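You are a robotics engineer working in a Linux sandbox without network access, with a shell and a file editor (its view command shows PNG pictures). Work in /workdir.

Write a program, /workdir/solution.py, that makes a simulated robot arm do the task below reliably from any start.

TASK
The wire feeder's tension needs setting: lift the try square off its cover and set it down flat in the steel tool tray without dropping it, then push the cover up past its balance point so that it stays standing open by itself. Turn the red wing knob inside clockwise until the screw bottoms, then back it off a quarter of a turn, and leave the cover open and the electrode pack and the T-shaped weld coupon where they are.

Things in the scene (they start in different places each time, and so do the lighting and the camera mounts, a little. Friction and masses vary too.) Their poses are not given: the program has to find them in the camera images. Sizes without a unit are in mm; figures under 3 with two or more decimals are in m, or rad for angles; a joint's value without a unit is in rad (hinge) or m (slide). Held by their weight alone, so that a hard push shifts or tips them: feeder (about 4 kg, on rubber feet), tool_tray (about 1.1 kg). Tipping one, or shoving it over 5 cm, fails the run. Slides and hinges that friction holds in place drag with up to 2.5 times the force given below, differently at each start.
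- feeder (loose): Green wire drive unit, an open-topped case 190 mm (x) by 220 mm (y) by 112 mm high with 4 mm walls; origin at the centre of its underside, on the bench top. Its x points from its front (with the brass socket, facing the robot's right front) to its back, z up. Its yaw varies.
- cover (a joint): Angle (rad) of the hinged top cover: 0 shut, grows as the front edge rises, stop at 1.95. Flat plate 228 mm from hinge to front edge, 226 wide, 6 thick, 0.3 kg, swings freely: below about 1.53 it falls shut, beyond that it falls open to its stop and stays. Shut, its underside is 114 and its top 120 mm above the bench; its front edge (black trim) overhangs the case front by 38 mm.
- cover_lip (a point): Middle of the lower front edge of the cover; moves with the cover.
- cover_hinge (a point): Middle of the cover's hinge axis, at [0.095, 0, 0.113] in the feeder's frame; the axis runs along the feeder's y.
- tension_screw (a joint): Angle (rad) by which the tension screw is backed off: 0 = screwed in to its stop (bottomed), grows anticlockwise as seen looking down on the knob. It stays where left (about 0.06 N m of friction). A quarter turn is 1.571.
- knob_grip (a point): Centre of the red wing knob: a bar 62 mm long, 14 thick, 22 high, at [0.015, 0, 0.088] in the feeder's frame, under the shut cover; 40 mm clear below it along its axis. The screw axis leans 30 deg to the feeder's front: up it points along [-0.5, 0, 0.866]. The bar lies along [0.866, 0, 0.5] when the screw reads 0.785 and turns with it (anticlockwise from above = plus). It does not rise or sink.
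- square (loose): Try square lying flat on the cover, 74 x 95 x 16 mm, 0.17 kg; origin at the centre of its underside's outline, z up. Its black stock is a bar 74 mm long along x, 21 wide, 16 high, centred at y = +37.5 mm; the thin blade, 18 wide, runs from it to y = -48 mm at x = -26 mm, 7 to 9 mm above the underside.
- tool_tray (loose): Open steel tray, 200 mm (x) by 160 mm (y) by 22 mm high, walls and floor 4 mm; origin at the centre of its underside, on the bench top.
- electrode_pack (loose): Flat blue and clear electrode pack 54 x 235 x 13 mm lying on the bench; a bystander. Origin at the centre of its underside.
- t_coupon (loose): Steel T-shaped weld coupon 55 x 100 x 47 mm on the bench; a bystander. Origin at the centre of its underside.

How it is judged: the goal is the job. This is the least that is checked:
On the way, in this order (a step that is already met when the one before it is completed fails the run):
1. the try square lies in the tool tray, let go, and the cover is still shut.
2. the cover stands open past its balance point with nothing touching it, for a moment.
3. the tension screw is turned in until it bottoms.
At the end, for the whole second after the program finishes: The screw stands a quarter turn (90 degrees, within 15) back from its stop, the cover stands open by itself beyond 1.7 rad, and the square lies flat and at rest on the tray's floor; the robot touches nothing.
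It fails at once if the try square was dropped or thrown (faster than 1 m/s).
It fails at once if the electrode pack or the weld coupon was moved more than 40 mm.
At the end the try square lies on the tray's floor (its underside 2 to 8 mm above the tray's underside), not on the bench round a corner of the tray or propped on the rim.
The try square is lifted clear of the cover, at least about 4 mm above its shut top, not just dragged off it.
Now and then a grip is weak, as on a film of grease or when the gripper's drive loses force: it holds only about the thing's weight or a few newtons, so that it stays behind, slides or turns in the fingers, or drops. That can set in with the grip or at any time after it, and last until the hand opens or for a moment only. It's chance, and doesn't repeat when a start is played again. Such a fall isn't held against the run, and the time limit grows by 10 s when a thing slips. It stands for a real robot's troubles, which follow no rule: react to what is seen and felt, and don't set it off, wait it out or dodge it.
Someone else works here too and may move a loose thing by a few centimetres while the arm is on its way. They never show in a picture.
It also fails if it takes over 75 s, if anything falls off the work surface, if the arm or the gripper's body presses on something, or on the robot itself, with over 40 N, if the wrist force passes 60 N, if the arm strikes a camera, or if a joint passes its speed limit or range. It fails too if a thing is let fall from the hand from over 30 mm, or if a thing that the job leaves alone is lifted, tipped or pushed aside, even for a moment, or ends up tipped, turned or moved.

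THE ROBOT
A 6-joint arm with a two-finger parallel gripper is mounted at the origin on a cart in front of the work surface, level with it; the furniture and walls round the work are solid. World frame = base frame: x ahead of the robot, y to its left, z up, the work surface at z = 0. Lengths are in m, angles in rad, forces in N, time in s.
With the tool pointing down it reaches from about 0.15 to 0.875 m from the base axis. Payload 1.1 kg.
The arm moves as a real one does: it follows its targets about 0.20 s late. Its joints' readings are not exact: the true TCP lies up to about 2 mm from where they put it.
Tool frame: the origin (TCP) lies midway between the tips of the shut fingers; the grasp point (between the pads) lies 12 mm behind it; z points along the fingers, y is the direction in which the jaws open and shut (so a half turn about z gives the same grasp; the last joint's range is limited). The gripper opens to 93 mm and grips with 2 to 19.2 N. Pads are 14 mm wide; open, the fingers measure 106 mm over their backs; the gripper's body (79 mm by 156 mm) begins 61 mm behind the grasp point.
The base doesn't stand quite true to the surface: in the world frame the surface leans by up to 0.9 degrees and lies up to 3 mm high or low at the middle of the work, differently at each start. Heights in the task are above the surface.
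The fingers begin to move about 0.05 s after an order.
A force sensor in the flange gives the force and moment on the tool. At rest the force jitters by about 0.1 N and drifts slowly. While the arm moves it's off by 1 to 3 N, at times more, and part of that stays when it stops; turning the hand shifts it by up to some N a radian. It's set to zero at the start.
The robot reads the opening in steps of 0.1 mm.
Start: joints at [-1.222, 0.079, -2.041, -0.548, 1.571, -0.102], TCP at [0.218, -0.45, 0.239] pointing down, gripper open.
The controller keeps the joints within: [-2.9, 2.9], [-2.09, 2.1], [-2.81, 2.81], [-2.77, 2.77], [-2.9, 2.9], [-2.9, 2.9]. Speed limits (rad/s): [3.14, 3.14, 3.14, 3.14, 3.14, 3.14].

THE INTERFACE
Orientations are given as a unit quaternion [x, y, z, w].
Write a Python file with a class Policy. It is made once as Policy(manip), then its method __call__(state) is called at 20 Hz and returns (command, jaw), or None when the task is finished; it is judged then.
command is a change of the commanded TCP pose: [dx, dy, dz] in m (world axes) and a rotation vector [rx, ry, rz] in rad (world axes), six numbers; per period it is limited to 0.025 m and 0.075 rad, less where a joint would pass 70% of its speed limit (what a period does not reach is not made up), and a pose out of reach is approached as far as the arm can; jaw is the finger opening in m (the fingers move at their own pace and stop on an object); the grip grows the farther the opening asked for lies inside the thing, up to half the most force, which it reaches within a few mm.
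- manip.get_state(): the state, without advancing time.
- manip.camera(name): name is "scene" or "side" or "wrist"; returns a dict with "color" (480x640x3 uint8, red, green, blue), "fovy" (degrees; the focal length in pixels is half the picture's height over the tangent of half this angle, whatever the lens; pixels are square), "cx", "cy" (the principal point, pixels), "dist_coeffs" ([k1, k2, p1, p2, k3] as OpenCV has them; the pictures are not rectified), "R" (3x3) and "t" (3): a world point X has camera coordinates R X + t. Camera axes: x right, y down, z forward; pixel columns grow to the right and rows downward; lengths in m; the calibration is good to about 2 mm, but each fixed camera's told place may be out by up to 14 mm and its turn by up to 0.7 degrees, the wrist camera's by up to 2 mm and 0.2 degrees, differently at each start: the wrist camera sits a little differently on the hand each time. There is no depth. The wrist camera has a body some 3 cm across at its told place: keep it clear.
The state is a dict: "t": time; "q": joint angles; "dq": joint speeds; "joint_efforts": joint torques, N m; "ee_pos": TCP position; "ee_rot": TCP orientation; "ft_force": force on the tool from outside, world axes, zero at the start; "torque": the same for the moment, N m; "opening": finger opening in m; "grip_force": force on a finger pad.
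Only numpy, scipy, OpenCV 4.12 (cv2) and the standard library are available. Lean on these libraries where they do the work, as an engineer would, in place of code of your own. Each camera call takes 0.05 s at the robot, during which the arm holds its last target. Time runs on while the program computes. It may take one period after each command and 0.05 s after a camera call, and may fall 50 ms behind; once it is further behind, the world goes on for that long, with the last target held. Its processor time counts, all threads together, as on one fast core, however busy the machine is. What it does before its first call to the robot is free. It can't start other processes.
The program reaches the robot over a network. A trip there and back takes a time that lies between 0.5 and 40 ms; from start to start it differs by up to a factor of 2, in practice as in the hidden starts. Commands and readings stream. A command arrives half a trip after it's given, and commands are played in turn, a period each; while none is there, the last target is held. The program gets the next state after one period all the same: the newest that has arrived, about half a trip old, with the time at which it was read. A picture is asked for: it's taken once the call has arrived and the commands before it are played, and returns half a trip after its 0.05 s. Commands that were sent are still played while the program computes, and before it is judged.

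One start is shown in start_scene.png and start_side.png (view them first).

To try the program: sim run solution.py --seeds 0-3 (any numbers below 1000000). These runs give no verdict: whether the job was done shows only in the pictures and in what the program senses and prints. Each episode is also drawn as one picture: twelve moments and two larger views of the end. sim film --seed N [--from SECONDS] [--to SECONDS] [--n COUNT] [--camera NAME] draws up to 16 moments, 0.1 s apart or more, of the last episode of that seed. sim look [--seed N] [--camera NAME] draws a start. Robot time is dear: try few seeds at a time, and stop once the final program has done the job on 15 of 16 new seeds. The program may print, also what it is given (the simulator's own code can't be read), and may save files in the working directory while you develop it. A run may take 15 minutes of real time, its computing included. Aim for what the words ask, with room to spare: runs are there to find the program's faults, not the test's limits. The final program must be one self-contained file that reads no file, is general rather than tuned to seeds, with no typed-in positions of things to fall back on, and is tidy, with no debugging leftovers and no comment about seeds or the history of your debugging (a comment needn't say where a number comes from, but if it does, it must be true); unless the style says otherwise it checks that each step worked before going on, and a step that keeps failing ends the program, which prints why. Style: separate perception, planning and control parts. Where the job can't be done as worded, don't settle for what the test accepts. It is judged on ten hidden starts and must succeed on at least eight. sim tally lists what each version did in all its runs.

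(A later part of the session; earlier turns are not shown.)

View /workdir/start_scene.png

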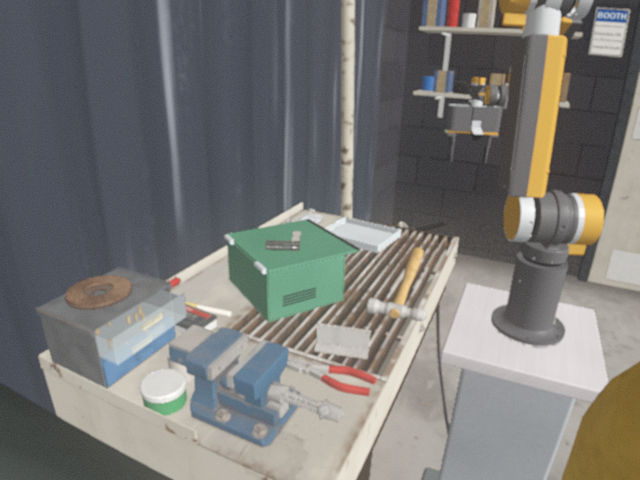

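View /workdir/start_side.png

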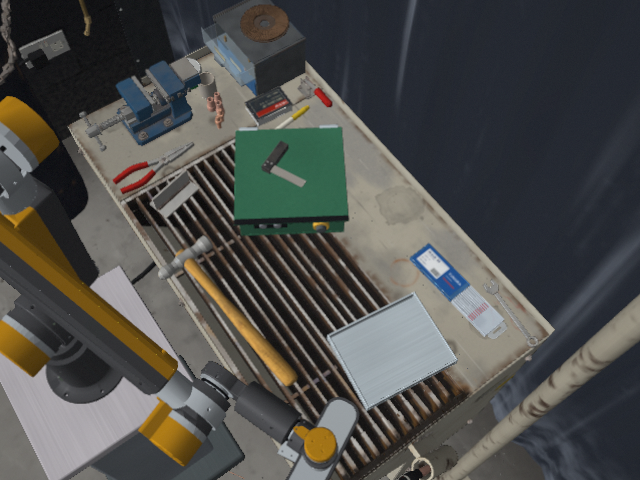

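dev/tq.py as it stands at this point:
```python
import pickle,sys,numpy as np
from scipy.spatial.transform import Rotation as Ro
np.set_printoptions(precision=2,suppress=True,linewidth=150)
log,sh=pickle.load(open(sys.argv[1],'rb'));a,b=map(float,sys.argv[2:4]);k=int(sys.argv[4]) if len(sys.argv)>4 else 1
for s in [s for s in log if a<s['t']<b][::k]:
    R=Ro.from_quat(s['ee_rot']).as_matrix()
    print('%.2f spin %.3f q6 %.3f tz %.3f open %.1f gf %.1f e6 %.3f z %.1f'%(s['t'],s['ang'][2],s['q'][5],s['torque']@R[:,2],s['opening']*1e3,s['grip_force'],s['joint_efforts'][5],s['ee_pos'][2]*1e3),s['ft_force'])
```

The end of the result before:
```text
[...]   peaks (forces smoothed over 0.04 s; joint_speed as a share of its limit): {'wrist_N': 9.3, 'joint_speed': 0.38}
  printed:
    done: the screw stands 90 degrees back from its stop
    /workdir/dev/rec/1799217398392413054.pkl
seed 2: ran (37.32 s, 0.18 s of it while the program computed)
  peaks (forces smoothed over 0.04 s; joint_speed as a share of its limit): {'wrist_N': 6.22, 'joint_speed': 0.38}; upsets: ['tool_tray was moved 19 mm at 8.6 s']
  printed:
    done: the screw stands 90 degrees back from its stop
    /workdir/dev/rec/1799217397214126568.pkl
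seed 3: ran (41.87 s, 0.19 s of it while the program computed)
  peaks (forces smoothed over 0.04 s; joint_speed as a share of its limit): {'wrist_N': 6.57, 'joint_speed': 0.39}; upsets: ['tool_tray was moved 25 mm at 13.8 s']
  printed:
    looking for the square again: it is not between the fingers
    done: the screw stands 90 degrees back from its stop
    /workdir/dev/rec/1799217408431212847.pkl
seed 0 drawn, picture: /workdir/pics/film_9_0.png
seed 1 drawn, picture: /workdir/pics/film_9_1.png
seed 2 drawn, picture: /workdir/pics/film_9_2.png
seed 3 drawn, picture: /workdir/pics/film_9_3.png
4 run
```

View /workdir/pics/film_9_3.png

```bash
cd /workdir; cat dev/rec/1799217408431212847.txt; python3 dev/tq.py dev/rec/1799217408431212847.pkl 5.5 8; grep -h knob dev/rec/1799217393635583859.txt dev/rec/1799217398392413054.txt;  python3 dev/tq.py dev/rec/1799217398392413054.pkl 27 37 2
```

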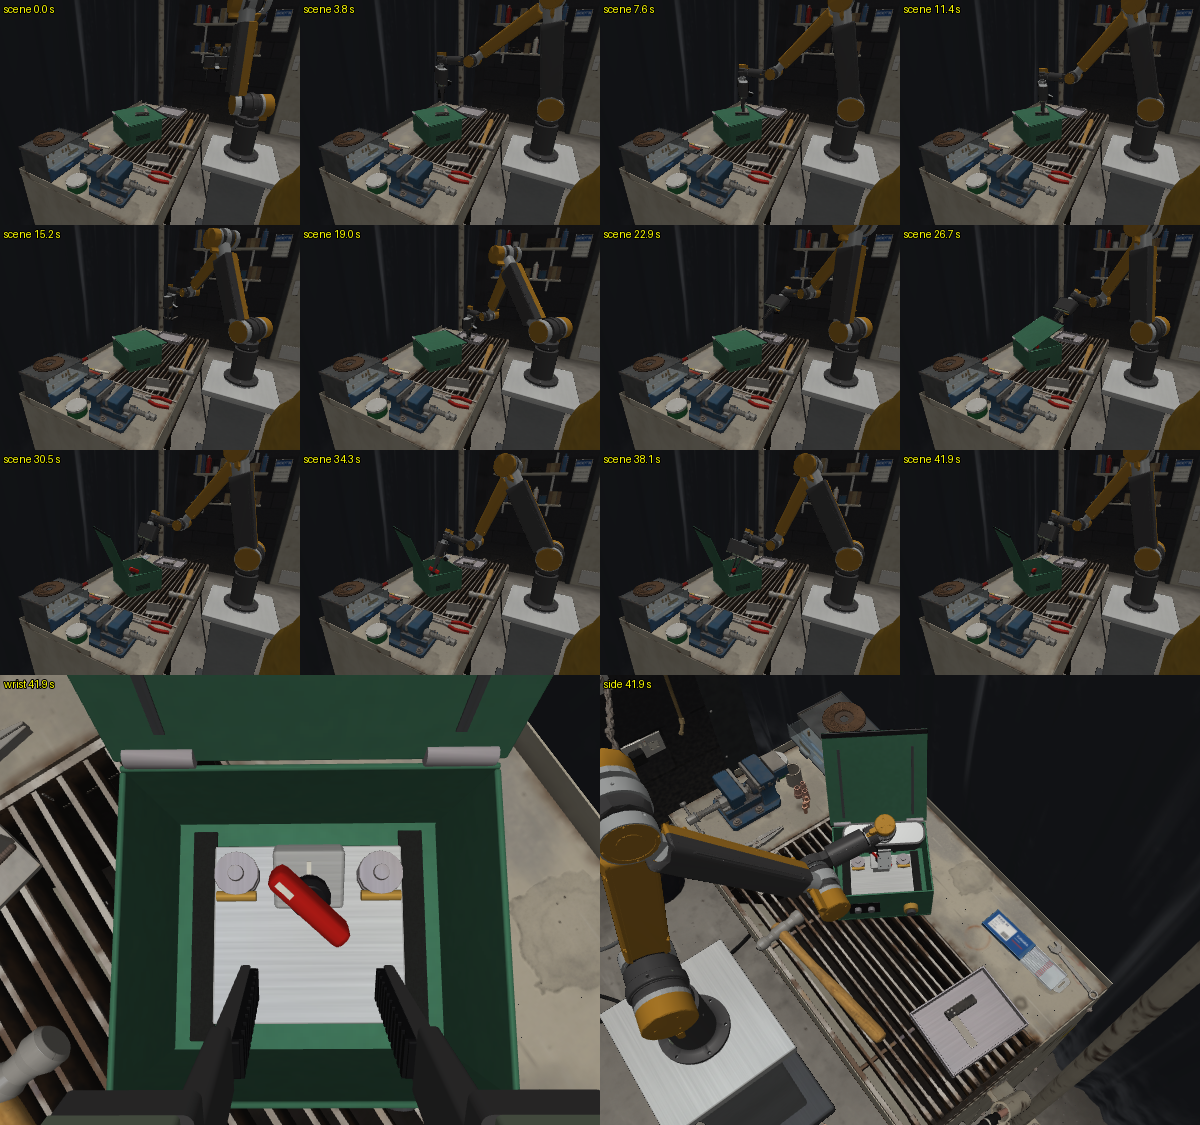

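```text
0.00 #0 search_tray Pose(pos=array([ 0.4883, -0.3683,  0.    ]), yaw=(-0.08726646259971647))
3.00 #1 locate_feeder Pose(pos=array([ 0.5317,  0.0501, -0.0022]), yaw=(0.9903638453804503))
3.00 #1 locate_square (Pose(pos=array([0.5196, 0.014 , 0.1178]), yaw=(0.5759586531581288)), 0.8019257545471191)
4.22 #2 locate_square (Pose(pos=array([0.5196, 0.014 , 0.1178]), yaw=(0.5759586531581288)), 0.7164147853851318)
4.92 #3 locate_square (Pose(pos=array([0.5196, 0.014 , 0.1178]), yaw=(0.5759586531581288)), 0.6794521331787109)
6.03 #4 locate_square (Pose(pos=array([0.5196, 0.014 , 0.1178]), yaw=(0.5759586531581288)), 0.6563873291015625)
8.73 #5 locate_feeder Pose(pos=array([ 0.5321,  0.0504, -0.0022]), yaw=(0.9898273574513237))
8.73 #5 locate_square (Pose(pos=array([0.5214, 0.0082, 0.1178]), yaw=(0.5585053606381855)), 0.8222701072692871)
9.88 #6 locate_square (Pose(pos=array([0.5214, 0.0082, 0.1178]), yaw=(0.5585053606381855)), 0.7222330093383789)
10.53 #7 locate_square (Pose(pos=array([0.5214, 0.0082, 0.1178]), yaw=(0.5585053606381855)), 0.67578125)
11.63 #8 locate_square (Pose(pos=array([0.5214, 0.0082, 0.1178]), yaw=(0.5585053606381855)), 0.6638067245483399)
12.83 #9 locate_square (Pose(pos=array([0.5214, 0.0082, 0.1528]), yaw=(0.5585053606381855)), 0.5754542350769043)
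14.78 #10 search_tray Pose(pos=array([ 0.4743, -0.3385,  0.    ]), yaw=(-0.08726646259971647))
14.78 #10 locate_tray Pose(pos=array([ 0.4722, -0.3383, -0.0003]), yaw=(-0.06956249585474678))
15.94 #11 search_tray Pose(pos=array([ 0.4708, -0.3367, -0.0003]), yaw=(-0.06956249585474678))
15.94 #11 locate_tray Pose(pos=array([ 0.4729, -0.3382, -0.0003]), yaw=(-0.07081913191634359))
16.64 #12 search_tray Pose(pos=array([ 0.4749, -0.3339, -0.0003]), yaw=(-0.12317900947617348))
16.64 #12 locate_tray Pose(pos=array([ 0.4729, -0.3382, -0.0003]), yaw=(-0.06959087294043784))
20.49 #13 search_tray Pose(pos=array([ 0.4715, -0.3366, -0.0003]), yaw=(-0.06959087294043784))
20.49 #13 locate_tray Pose(pos=array([ 0.4726, -0.3381, -0.0003]), yaw=(-0.07188746051676422))
20.49 #13 locate_square (Pose(pos=array([ 0.4745, -0.3444,  0.0037]), yaw=(-0.08704416546038116)), 0.656554889678955)
22.54 #14 locate_feeder Pose(pos=array([ 0.5322,  0.0513, -0.0022]), yaw=(0.9941673832666219))
30.34 #16 locate_knob (array([0.5404, 0.0626, 0.0858]), (0.768444560862132))
30.34 #16 locate_open_case Pose(pos=array([ 0.5325,  0.0498, -0.0022]), yaw=(0.9869144528284981))
30.34 #16 locate_knob (array([0.5404, 0.0626, 0.0858]), (0.7754206933959605))
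30.79 #17 locate_knob (array([0.5404, 0.0627, 0.0858]), (0.7774474151045059))
30.79 #17 locate_open_case Pose(pos=array([ 0.5325,  0.0498, -0.0022]), yaw=(0.9859129308565135))
30.79 #17 locate_knob (array([0.5404, 0.0627, 0.0858]), (0.7784105147296904))
31.59 #18 locate_knob (array([0.5404, 0.0624, 0.0858]), (0.7749713310183033))
32.75 #19 locate_knob (array([0.5403, 0.062 , 0.0858]), (0.7760967445975496))
34.90 #20 locate_knob (array([0.54  , 0.0634, 0.0858]), (0.0016109266671797684))
37.45 #21 locate_knob (array([0.5412, 0.0614, 0.0858]), (1.5068060635131597))
38.10 #22 locate_knob (array([0.5412, 0.0613, 0.0858]), (1.5746287869079598))
40.45 #23 locate_knob (array([0.5402, 0.0627, 0.0858]), (1.5715151899598312))
40.45 #23 locate_open_case Pose(pos=array([ 0.5324,  0.0498, -0.0022]), yaw=(0.986451612305694))
40.45 #23 locate_knob (array([0.5402, 0.0627, 0.0858]), (1.5710074466559936))
5.53 spin 0.000 q6 -0.590 tz -0.005 open 60.0 gf 0.0 e6 0.101 z 136.4 [-1.7   0.02 -0.26]
5.58 spin 0.000 q6 -0.590 tz -0.010 open 60.0 gf 0.0 e6 0.149 z 134.9 [-1.67 -0.2  -0.15]
5.63 spin 0.000 q6 -0.590 tz -0.006 open 60.0 gf 0.0 e6 0.085 z 133.4 [-1.65 -0.62 -0.17]
5.68 spin 0.000 q6 -0.590 tz 0.008 open 60.0 gf 0.0 e6 0.106 z 132.0 [-2.04 -0.37  0.13]
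5.73 spin 0.000 q6 -0.590 tz 0.002 open 60.0 gf 0.0 e6 0.112 z 130.5 [-1.96 -0.42  0.73]
5.78 spin 0.000 q6 -0.590 tz -0.004 open 60.0 gf 0.0 e6 0.143 z 129.1 [-1.59 -0.69 -0.12]
5.83 spin 0.000 q6 -0.590 tz 0.003 open 60.0 gf 0.0 e6 0.104 z 127.6 [-1.58 -0.61 -0.22]
5.88 spin 0.000 q6 -0.590 tz 0.002 open 60.0 gf 0.0 e6 0.107 z 126.1 [-2.22  0.37 -0.51]
5.93 spin 0.000 q6 -0.590 tz -0.003 open 60.0 gf 0.0 e6 0.138 z 124.7 [-1.77  0.18 -0.25]
5.98 spin 0.000 q6 -0.590 tz 0.004 open 60.0 gf 0.0 e6 0.084 z 123.6 [-2.01  0.    0.05]
6.03 spin 0.000 q6 -0.590 tz -0.003 open 60.0 gf 0.0 e6 0.078 z 123.0 [-2.02  0.02 -0.03]
6.13 spin 0.000 q6 -0.590 tz -0.001 open 60.0 gf 0.0 e6 0.138 z 122.5 [-1.9   0.14  0.05]
6.18 spin 0.000 q6 -0.590 tz 0.002 open 53.6 gf 0.0 e6 0.120 z 122.4 [-1.75  0.05  0.12]
6.23 spin 0.000 q6 -0.590 tz -0.008 open 41.7 gf 0.0 e6 0.095 z 122.4 [-2.11 -0.11  0.05]
6.28 spin 0.000 q6 -0.590 tz -0.007 open 27.8 gf 0.0 e6 0.073 z 122.4 [-1.7   0.01 -0.07]
6.33 spin 0.000 q6 -0.590 tz -0.008 open 19.9 gf 9.6 e6 0.088 z 122.4 [-2.19  0.05  0.24]
6.38 spin 0.000 q6 -0.590 tz 0.006 open 19.9 gf 9.6 e6 0.110 z 122.4 [-2.12  0.07  0.52]
6.43 spin 0.000 q6 -0.590 tz -0.006 open 19.9 gf 9.6 e6 0.079 z 122.4 [-2.27  0.19  0.64]
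6.48 spin 0.000 q6 -0.590 tz -0.007 open 19.9 gf 9.6 e6 0.043 z 122.4 [-2.46  0.26  0.71]
6.53 spin 0.000 q6 -0.590 tz -0.012 open 19.9 gf 9.6 e6 0.051 z 122.4 [-1.93  0.12  0.71]
6.58 spin 0.000 q6 -0.590 tz -0.015 open 19.9 gf 9.6 e6 0.117 z 122.4 [-1.18  0.22  0.14]
6.63 spin 0.000 q6 -0.590 tz 0.001 open 19.9 gf 9.6 e6 0.055 z 122.8 [-1.32  0.64 -2.12]
6.68 spin 0.000 q6 -0.590 tz -0.001 open 19.9 gf 9.6 e6 0.113 z 124.8 [-2.51  0.15 -2.6 ]
6.73 spin 0.000 q6 -0.590 tz -0.008 open 19.8 gf 9.6 e6 0.079 z 128.6 [-1.72  0.02 -2.38]
6.78 spin 0.000 q6 -0.590 tz -0.017 open 18.3 gf 9.1 e6 0.050 z 133.3 [-3.54  1.08  0.06]
6.83 spin 0.000 q6 -0.590 tz -0.013 open 6.4 gf 0.0 e6 0.077 z 138.7 [-2.68  0.39 -0.82]
6.88 spin 0.000 q6 -0.590 tz -0.003 open 2.2 gf 0.0 e6 0.034 z 143.7 [-1.91 -0.48 -1.12]
6.93 spin 0.000 q6 -0.590 tz 0.000 open 0.8 gf 0.0 e6 -0.037 z 147.5 [-1.7  -0.35  0.71]
6.98 spin 0.000 q6 -0.590 tz 0.003 open 7.3 gf 0.0 e6 0.050 z 147.6 [-2.18 -0.18 -0.46]
7.03 spin 0.000 q6 -0.590 tz -0.003 open 19.2 gf 0.0 e6 -0.061 z 146.2 [-1.94 -0.83 -0.36]
7.08 spin 0.000 q6 -0.590 tz -0.003 open 32.9 gf 0.0 e6 -0.089 z 144.1 [-1.67 -0.54 -0.34]
7.13 spin 0.000 q6 -0.590 tz 0.002 open 40.8 gf 0.0 e6 -0.137 z 142.3 [-1.55 -0.48 -1.31]
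7.18 spin 0.000 q6 -0.591 tz 0.003 open 43.5 gf 0.0 e6 -0.069 z 141.2 [-1.75 -0.14 -0.52]
7.23 spin 0.000 q6 -0.591 tz 0.001 open 44.5 gf 0.0 e6 -0.073 z 140.6 [-1.48 -0.59 -0.29]
7.28 spin 0.000 q6 -0.591 tz 0.000 open 44.8 gf 0.0 e6 -0.068 z 140.3 [-1.62 -0.73 -0.1 ]
7.33 spin 0.000 q6 -0.591 tz -0.003 open 44.9 gf 0.0 e6 -0.082 z 140.2 [-2.15 -0.48 -0.21]
7.38 spin 0.000 q6 -0.591 tz 0.003 open 44.9 gf 0.0 e6 -0.109 z 140.0 [-2.02 -0.34 -0.28]
7.43 spin 0.000 q6 -0.591 tz 0.002 open 45.0 gf 0.0 e6 -0.079 z 140.0 [-1.8  -0.14 -0.41]
7.48 spin 0.000 q6 -0.591 tz 0.002 open 45.0 gf 0.0 e6 -0.131 z 139.9 [-1.8  -0.48 -0.67]
7.53 spin 0.000 q6 -0.591 tz -0.005 open 45.0 gf 0.0 e6 -0.043 z 140.6 [-1.19 -0.53 -1.46]
7.58 spin 0.000 q6 -0.591 tz -0.006 open 45.0 gf 0.0 e6 -0.026 z 144.3 [-1.9  -0.74 -1.68]
7.63 spin 0.000 q6 -0.591 tz -0.007 open 45.0 gf 0.0 e6 -0.099 z 150.7 [-1.57  0.07 -1.36]
7.68 spin 0.000 q6 -0.591 tz 0.010 open 45.0 gf 0.0 e6 -0.052 z 158.4 [-2.85 -0.48 -0.86]
7.73 spin 0.000 q6 -0.591 tz -0.004 open 45.0 gf 0.0 e6 -0.124 z 166.6 [-1.74 -0.96 -0.37]
7.78 spin 0.000 q6 -0.591 tz -0.007 open 45.0 gf 0.0 e6 -0.055 z 174.1 [-2.41 -1.1  -0.12]
7.83 spin 0.000 q6 -0.591 tz -0.006 open 51.5 gf 0.0 e6 -0.046 z 180.0 [-1.58 -0.99 -0.31]
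7.88 spin 0.000 q6 -0.592 tz 0.003 open 63.4 gf 0.0 e6 -0.086 z 184.5 [-1.9  -0.72 -0.06]
7.93 spin 0.000 q6 -0.595 tz -0.006 open 77.2 gf 0.0 e6 -0.127 z 189.1 [-2.33 -0.05 -0.52]
7.98 spin 0.000 q6 -0.600 tz 0.003 open 87.4 gf 0.0 e6 -0.121 z 195.4 [-2.85 -0.41 -1.33]
24.98 #12 locate_knob (array([0.572 , 0.0615, 0.0908]), (1.1183508403204798))
24.98 #12 locate_knob (array([0.572 , 0.0615, 0.0908]), (1.1178820083834946))
25.44 #13 locate_knob (array([0.5719, 0.0615, 0.0908]), (1.1196728831573382))
25.44 #13 locate_knob (array([0.5719, 0.0615, 0.0908]), (1.1190918891416406))
26.39 #14 locate_knob (array([0.5724, 0.0608, 0.0908]), (1.1139083375911711))
27.49 #15 locate_knob (array([0.5724, 0.0604, 0.0908]), (1.1135466393184177))
30.34 #16 locate_knob (array([0.5714, 0.0633, 0.0908]), (3.1312789714588427))
33.04 #17 locate_knob (array([0.5735, 0.06  , 0.0908]), (1.4680482552162835))
33.74 #18 locate_knob (array([0.5736, 0.06  , 0.0908]), (1.569572272757274))
36.14 #19 locate_knob (array([0.5718, 0.0615, 0.0908]), (1.5655668129887106))
36.14 #19 locate_knob (array([0.5718, 0.0615, 0.0908]), (1.5653596123758644))
25.38 #12 locate_knob (array([0.5601, 0.128 , 0.0863]), (0.6752120555375238))
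25.38 #12 locate_knob (array([0.5601, 0.128 , 0.0863]), (0.6739214956969264))
25.90 #13 locate_knob (array([0.5601, 0.1281, 0.0863]), (0.6738466052798999))
25.90 #13 locate_knob (array([0.5601, 0.1281, 0.0863]), (0.6737303910326493))
26.70 #14 locate_knob (array([0.56  , 0.1282, 0.0863]), (0.6756398892145138))
27.80 #15 locate_knob (array([0.56  , 0.1279, 0.0863]), (0.6730154287871701))
30.11 #16 locate_knob (array([0.5594, 0.1308, 0.0863]), (3.1253462521669144))
32.81 #17 locate_knob (array([0.5604, 0.1263, 0.0863]), (1.5227120896401485))
33.41 #18 locate_knob (array([0.5605, 0.1263, 0.0863]), (1.5716684613969751))
35.71 #19 locate_knob (array([0.5591, 0.1282, 0.0863]), (1.569958296741642))
35.71 #19 locate_knob (array([0.5591, 0.1282, 0.0863]), (1.5692090222676405))
27.05 spin 0.112 q6 -1.054 tz -0.098 open 45.0 gf 0.0 e6 0.115 z 123.5 [-2.03  6.29  2.5 ]
27.15 spin 0.112 q6 -1.050 tz -0.086 open 45.0 gf 0.0 e6 0.105 z 119.0 [-1.79  5.29  1.82]
27.25 spin 0.112 q6 -1.045 tz -0.092 open 45.0 gf 0.0 e6 0.128 z 112.5 [-1.98  6.13  2.09]
27.35 spin 0.112 q6 -1.040 tz -0.113 open 45.0 gf 0.0 e6 0.117 z 105.4 [-2.07  6.02  2.31]
27.45 spin 0.112 q6 -1.034 tz -0.099 open 45.0 gf 0.0 e6 0.127 z 98.2 [-1.56  6.22  0.77]
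27.55 spin 0.112 q6 -1.030 tz -0.095 open 45.0 gf 0.0 e6 0.125 z 91.9 [-1.43  5.67  1.67]
27.65 spin 0.112 q6 -1.026 tz -0.099 open 45.0 gf 0.0 e6 0.091 z 87.5 [-1.65  5.93  1.19]
27.75 spin 0.112 q6 -1.025 tz -0.092 open 45.0 gf 0.0 e6 0.100 z 85.4 [-1.91  6.37  1.88]
27.91 spin 0.112 q6 -1.024 tz -0.092 open 45.0 gf 0.0 e6 0.055 z 84.9 [-1.76  6.33  1.72]
28.01 spin 0.112 q6 -1.023 tz -0.097 open 26.7 gf 0.0 e6 0.141 z 84.8 [-1.65  6.33  1.86]
28.11 spin 0.117 q6 -1.023 tz -0.143 open 14.0 gf 9.6 e6 0.098 z 84.8 [-6.08  1.14  5.44]
28.21 spin 0.163 q6 -1.023 tz -0.153 open 13.9 gf 9.6 e6 0.079 z 84.8 [-5.67  1.4   5.47]
28.31 spin 0.255 q6 -1.011 tz -0.207 open 14.0 gf 9.6 e6 0.256 z 84.8 [-6.25  1.27  5.53]
28.41 spin 0.370 q6 -0.970 tz -0.227 open 14.0 gf 9.7 e6 0.205 z 84.8 [-7.15  0.63  5.77]
28.51 spin 0.485 q6 -0.895 tz -0.228 open 14.0 gf 9.7 e6 0.283 z 84.8 [-5.61  1.34  7.45]
28.61 spin 0.594 q6 -0.797 tz -0.212 open 14.2 gf 9.8 e6 0.240 z 84.9 [-5.68  1.19  6.38]
28.71 spin 0.662 q6 -0.689 tz -0.215 open 14.3 gf 9.9 e6 0.281 z 84.9 [-5.17  2.15  5.06]
28.81 spin 0.685 q6 -0.589 tz -0.209 open 14.3 gf 10.0 e6 0.277 z 84.9 [-3.8   2.68  4.91]
28.91 spin 0.705 q6 -0.515 tz -0.197 open 14.4 gf 10.0 e6 0.288 z 84.9 [-3.78  2.64  4.28]
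29.01 spin 0.745 q6 -0.474 tz -0.196 open 14.4 gf 10.0 e6 0.280 z 84.9 [-2.65  3.25  3.99]
29.11 spin 0.785 q6 -0.439 tz -0.207 open 14.4 gf 10.0 e6 0.291 z 84.9 [-3.01  2.82  3.52]
29.21 spin 0.825 q6 -0.402 tz -0.195 open 14.5 gf 10.0 e6 0.262 z 85.0 [-2.66  2.9   2.98]
29.31 spin 0.865 q6 -0.363 tz -0.191 open 14.5 gf 10.0 e6 0.186 z 85.0 [-3.82  2.06  4.32]
29.41 spin 0.905 q6 -0.324 tz -0.202 open 14.5 gf 10.0 e6 0.208 z 85.0 [-2.37  3.05  3.16]
29.51 spin 0.945 q6 -0.284 tz -0.274 open 14.7 gf 10.2 e6 0.300 z 85.0 [-1.08  3.1   2.46]
29.61 spin 0.985 q6 -0.245 tz -0.338 open 15.0 gf 10.6 e6 0.351 z 85.1 [2.04 3.26 0.77]
29.71 spin 1.025 q6 -0.205 tz -0.348 open 15.4 gf 11.1 e6 0.420 z 85.1 [2.53 3.11 0.57]
29.81 spin 1.065 q6 -0.165 tz -0.361 open 15.9 gf 11.5 e6 0.448 z 85.2 [ 2.13  3.09 -0.03]
29.91 spin 1.065 q6 -0.125 tz -0.374 open 16.4 gf 12.0 e6 0.449 z 85.2 [ 3.8   3.15 -0.03]
30.01 spin 1.065 q6 -0.094 tz -0.397 open 16.8 gf 12.5 e6 0.481 z 85.2 [2.68 3.3  0.83]
30.11 spin 1.064 q6 -0.079 tz -0.421 open 17.1 gf 12.8 e6 0.459 z 85.3 [3.59 3.   0.48]
30.26 spin 1.048 q6 -0.071 tz -0.460 open 17.1 gf 13.4 e6 0.486 z 85.3 [3.71 3.03 0.21]
30.36 spin 1.018 q6 -0.073 tz -0.437 open 17.1 gf 13.1 e6 0.246 z 85.3 [4.23 3.39 0.17]
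30.46 spin 0.973 q6 -0.086 tz -0.356 open 17.0 gf 11.8 e6 0.186 z 85.3 [4.67 3.35 0.07]
30.56 spin 0.913 q6 -0.111 tz -0.217 open 16.7 gf 9.9 e6 0.018 z 85.2 [5.08 3.28 0.75]
30.66 spin 0.837 q6 -0.151 tz -0.110 open 16.3 gf 8.7 e6 -0.048 z 85.2 [3.93 2.92 1.49]
30.76 spin 0.747 q6 -0.206 tz -0.095 open 15.6 gf 8.9 e6 -0.103 z 85.0 [0.63 1.18 3.67]
30.86 spin 0.641 q6 -0.276 tz -0.046 open 14.9 gf 9.2 e6 -0.200 z 84.9 [-0.28  0.38  5.32]
30.96 spin 0.524 q6 -0.360 tz 0.032 open 14.5 gf 9.6 e6 -0.229 z 84.7 [-0.03  0.1   4.9 ]
31.06 spin 0.406 q6 -0.460 tz 0.025 open 14.5 gf 9.5 e6 -0.230 z 84.7 [-1.32  0.08  5.54]
31.16 spin 0.288 q6 -0.570 tz 0.034 open 14.4 gf 9.5 e6 -0.302 z 84.6 [-0.62 -0.19  4.36]
31.26 spin 0.170 q6 -0.685 tz 0.025 open 14.3 gf 9.5 e6 -0.244 z 84.6 [0.57 0.83 4.73]
31.36 spin 0.051 q6 -0.803 tz 0.029 open 14.3 gf 9.5 e6 -0.300 z 84.6 [0.21 0.55 5.47]
31.46 spin -0.067 q6 -0.920 tz 0.038 open 14.2 gf 9.6 e6 -0.335 z 84.6 [1.02 0.75 4.77]
31.56 spin -0.185 q6 -1.039 tz 0.036 open 14.2 gf 9.6 e6 -0.321 z 84.7 [1.09 0.73 5.98]
31.66 spin -0.303 q6 -1.157 tz 0.030 open 14.2 gf 9.6 e6 -0.230 z 84.7 [1.46 0.22 3.78]
31.76 spin -0.416 q6 -1.275 tz 0.037 open 14.2 gf 9.7 e6 -0.220 z 84.8 [1.56 1.02 3.99]
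31.86 spin -0.514 q6 -1.392 tz 0.034 open 14.3 gf 9.8 e6 -0.260 z 84.8 [0.3  0.4  4.06]
31.96 spin -0.597 q6 -1.504 tz 0.045 open 14.3 gf 9.8 e6 -0.293 z 84.9 [0.36 0.97 4.03]
32.06 spin -0.665 q6 -1.605 tz 0.050 open 14.3 gf 9.9 e6 -0.252 z 85.0 [0.46 0.52 3.69]
32.16 spin -0.718 q6 -1.693 tz 0.047 open 14.4 gf 10.0 e6 -0.255 z 85.1 [0.16 0.45 3.61]
32.26 spin -0.755 q6 -1.766 tz 0.054 open 14.4 gf 10.0 e6 -0.215 z 85.1 [-0.65  0.23  4.11]
32.36 spin -0.778 q6 -1.824 tz 0.053 open 14.4 gf 10.0 e6 -0.236 z 85.2 [-0.79  0.65  4.59]
32.46 spin -0.785 q6 -1.867 tz 0.045 open 14.4 gf 10.0 e6 -0.252 z 85.2 [-0.62  0.73  4.41]
32.56 spin -0.785 q6 -1.895 tz 0.038 open 14.4 gf 10.1 e6 -0.230 z 85.2 [-0.15  0.29  3.62]
32.66 spin -0.785 q6 -1.909 tz 0.034 open 14.4 gf 10.0 e6 -0.259 z 85.2 [-0.39  0.1   4.42]
32.76 spin -0.785 q6 -1.915 tz 0.045 open 14.4 gf 10.0 e6 -0.197 z 85.2 [-0.68  0.39  4.51]
32.91 spin -0.802 q6 -1.918 tz 0.031 open 14.4 gf 10.1 e6 -0.220 z 85.2 [-0.42  0.42  4.27]
33.01 spin -0.829 q6 -1.922 tz 0.042 open 14.4 gf 10.1 e6 -0.205 z 85.2 [-0.8   0.59  4.33]
33.11 spin -0.833 q6 -1.935 tz 0.044 open 14.4 gf 10.1 e6 -0.268 z 85.3 [-0.47  0.29  3.93]
33.21 spin -0.833 q6 -1.952 tz 0.042 open 14.4 gf 10.1 e6 -0.231 z 85.3 [-0.63  0.37  4.62]
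33.31 spin -0.833 q6 -1.961 tz 0.052 open 14.4 gf 10.1 e6 -0.125 z 85.3 [-0.34  0.01  4.56]
33.41 spin -0.833 q6 -1.965 tz 0.038 open 14.4 gf 10.1 e6 -0.222 z 85.3 [-0.54  0.13  4.55]
33.56 spin -0.833 q6 -1.967 tz -0.074 open 20.8 gf 0.0 e6 -0.126 z 84.2 [-6.06  5.69  0.34]
33.66 spin -0.833 q6 -1.968 tz -0.074 open 40.7 gf 0.0 e6 -0.054 z 83.6 [-5.32  5.66  0.83]
33.76 spin -0.833 q6 -1.969 tz -0.077 open 44.5 gf 0.0 e6 -0.097 z 83.6 [-5.54  5.58  0.46]
33.86 spin -0.833 q6 -1.969 tz -0.077 open 44.9 gf 0.0 e6 -0.184 z 83.7 [-5.45  5.76  0.56]
33.96 spin -0.833 q6 -1.969 tz -0.073 open 45.0 gf 0.0 e6 -0.061 z 83.7 [-5.38  5.43  0.59]
34.06 spin -0.833 q6 -1.972 tz -0.075 open 45.0 gf 0.0 e6 -0.116 z 85.7 [-5.13  5.91  0.18]
34.16 spin -0.833 q6 -1.980 tz -0.074 open 45.0 gf 0.0 e6 -0.118 z 95.5 [-5.99  5.74 -0.23]
34.26 spin -0.829 q6 -1.990 tz -0.077 open 45.0 gf 0.0 e6 -0.125 z 110.4 [-6.12  5.39  1.23]
34.36 spin -0.795 q6 -1.998 tz -0.078 open 45.0 gf 0.0 e6 -0.079 z 123.1 [-5.54  4.97  1.34]
34.46 spin -0.727 q6 -1.995 tz -0.076 open 45.0 gf 0.0 e6 0.110 z 128.7 [-5.44  5.59  0.64]
34.56 spin -0.625 q6 -1.967 tz -0.082 open 45.0 gf 0.0 e6 0.150 z 131.2 [-4.92  6.04  0.83]
34.66 spin -0.506 q6 -1.912 tz -0.080 open 45.0 gf 0.0 e6 0.157 z 134.6 [-4.82  5.97  0.43]
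34.76 spin -0.387 q6 -1.828 tz -0.086 open 45.0 gf 0.0 e6 0.111 z 139.6 [-5.34  4.8   0.5 ]
34.86 spin -0.268 q6 -1.727 tz -0.087 open 45.0 gf 0.0 e6 0.209 z 145.7 [-4.35  5.22  0.31]
34.96 spin -0.153 q6 -1.618 tz -0.095 open 45.0 gf 0.0 e6 0.179 z 152.1 [-4.17  5.74  1.31]
35.06 spin -0.068 q6 -1.506 tz -0.078 open 45.0 gf 0.0 e6 0.189 z 158.6 [-2.91  6.34  0.44]
35.16 spin -0.017 q6 -1.401 tz -0.089 open 45.0 gf 0.0 e6 0.162 z 164.6 [-3.14  5.1   1.1 ]
35.26 spin 0.000 q6 -1.317 tz -0.084 open 45.0 gf 0.0 e6 0.099 z 169.4 [-2.54  5.91  0.91]
35.36 spin 0.000 q6 -1.259 tz -0.095 open 45.0 gf 0.0 e6 0.116 z 172.6 [-2.66  6.67  0.76]
35.46 spin 0.000 q6 -1.229 tz -0.096 open 45.0 gf 0.0 e6 0.067 z 174.2 [-2.21  6.53  1.56]
35.56 spin 0.000 q6 -1.217 tz -0.097 open 45.0 gf 0.0 e6 0.126 z 175.1 [-2.    6.19  1.37]
35.66 spin 0.000 q6 -1.212 tz -0.087 open 45.0 gf 0.0 e6 0.136 z 175.7 [-2.47  6.43  1.06]
```

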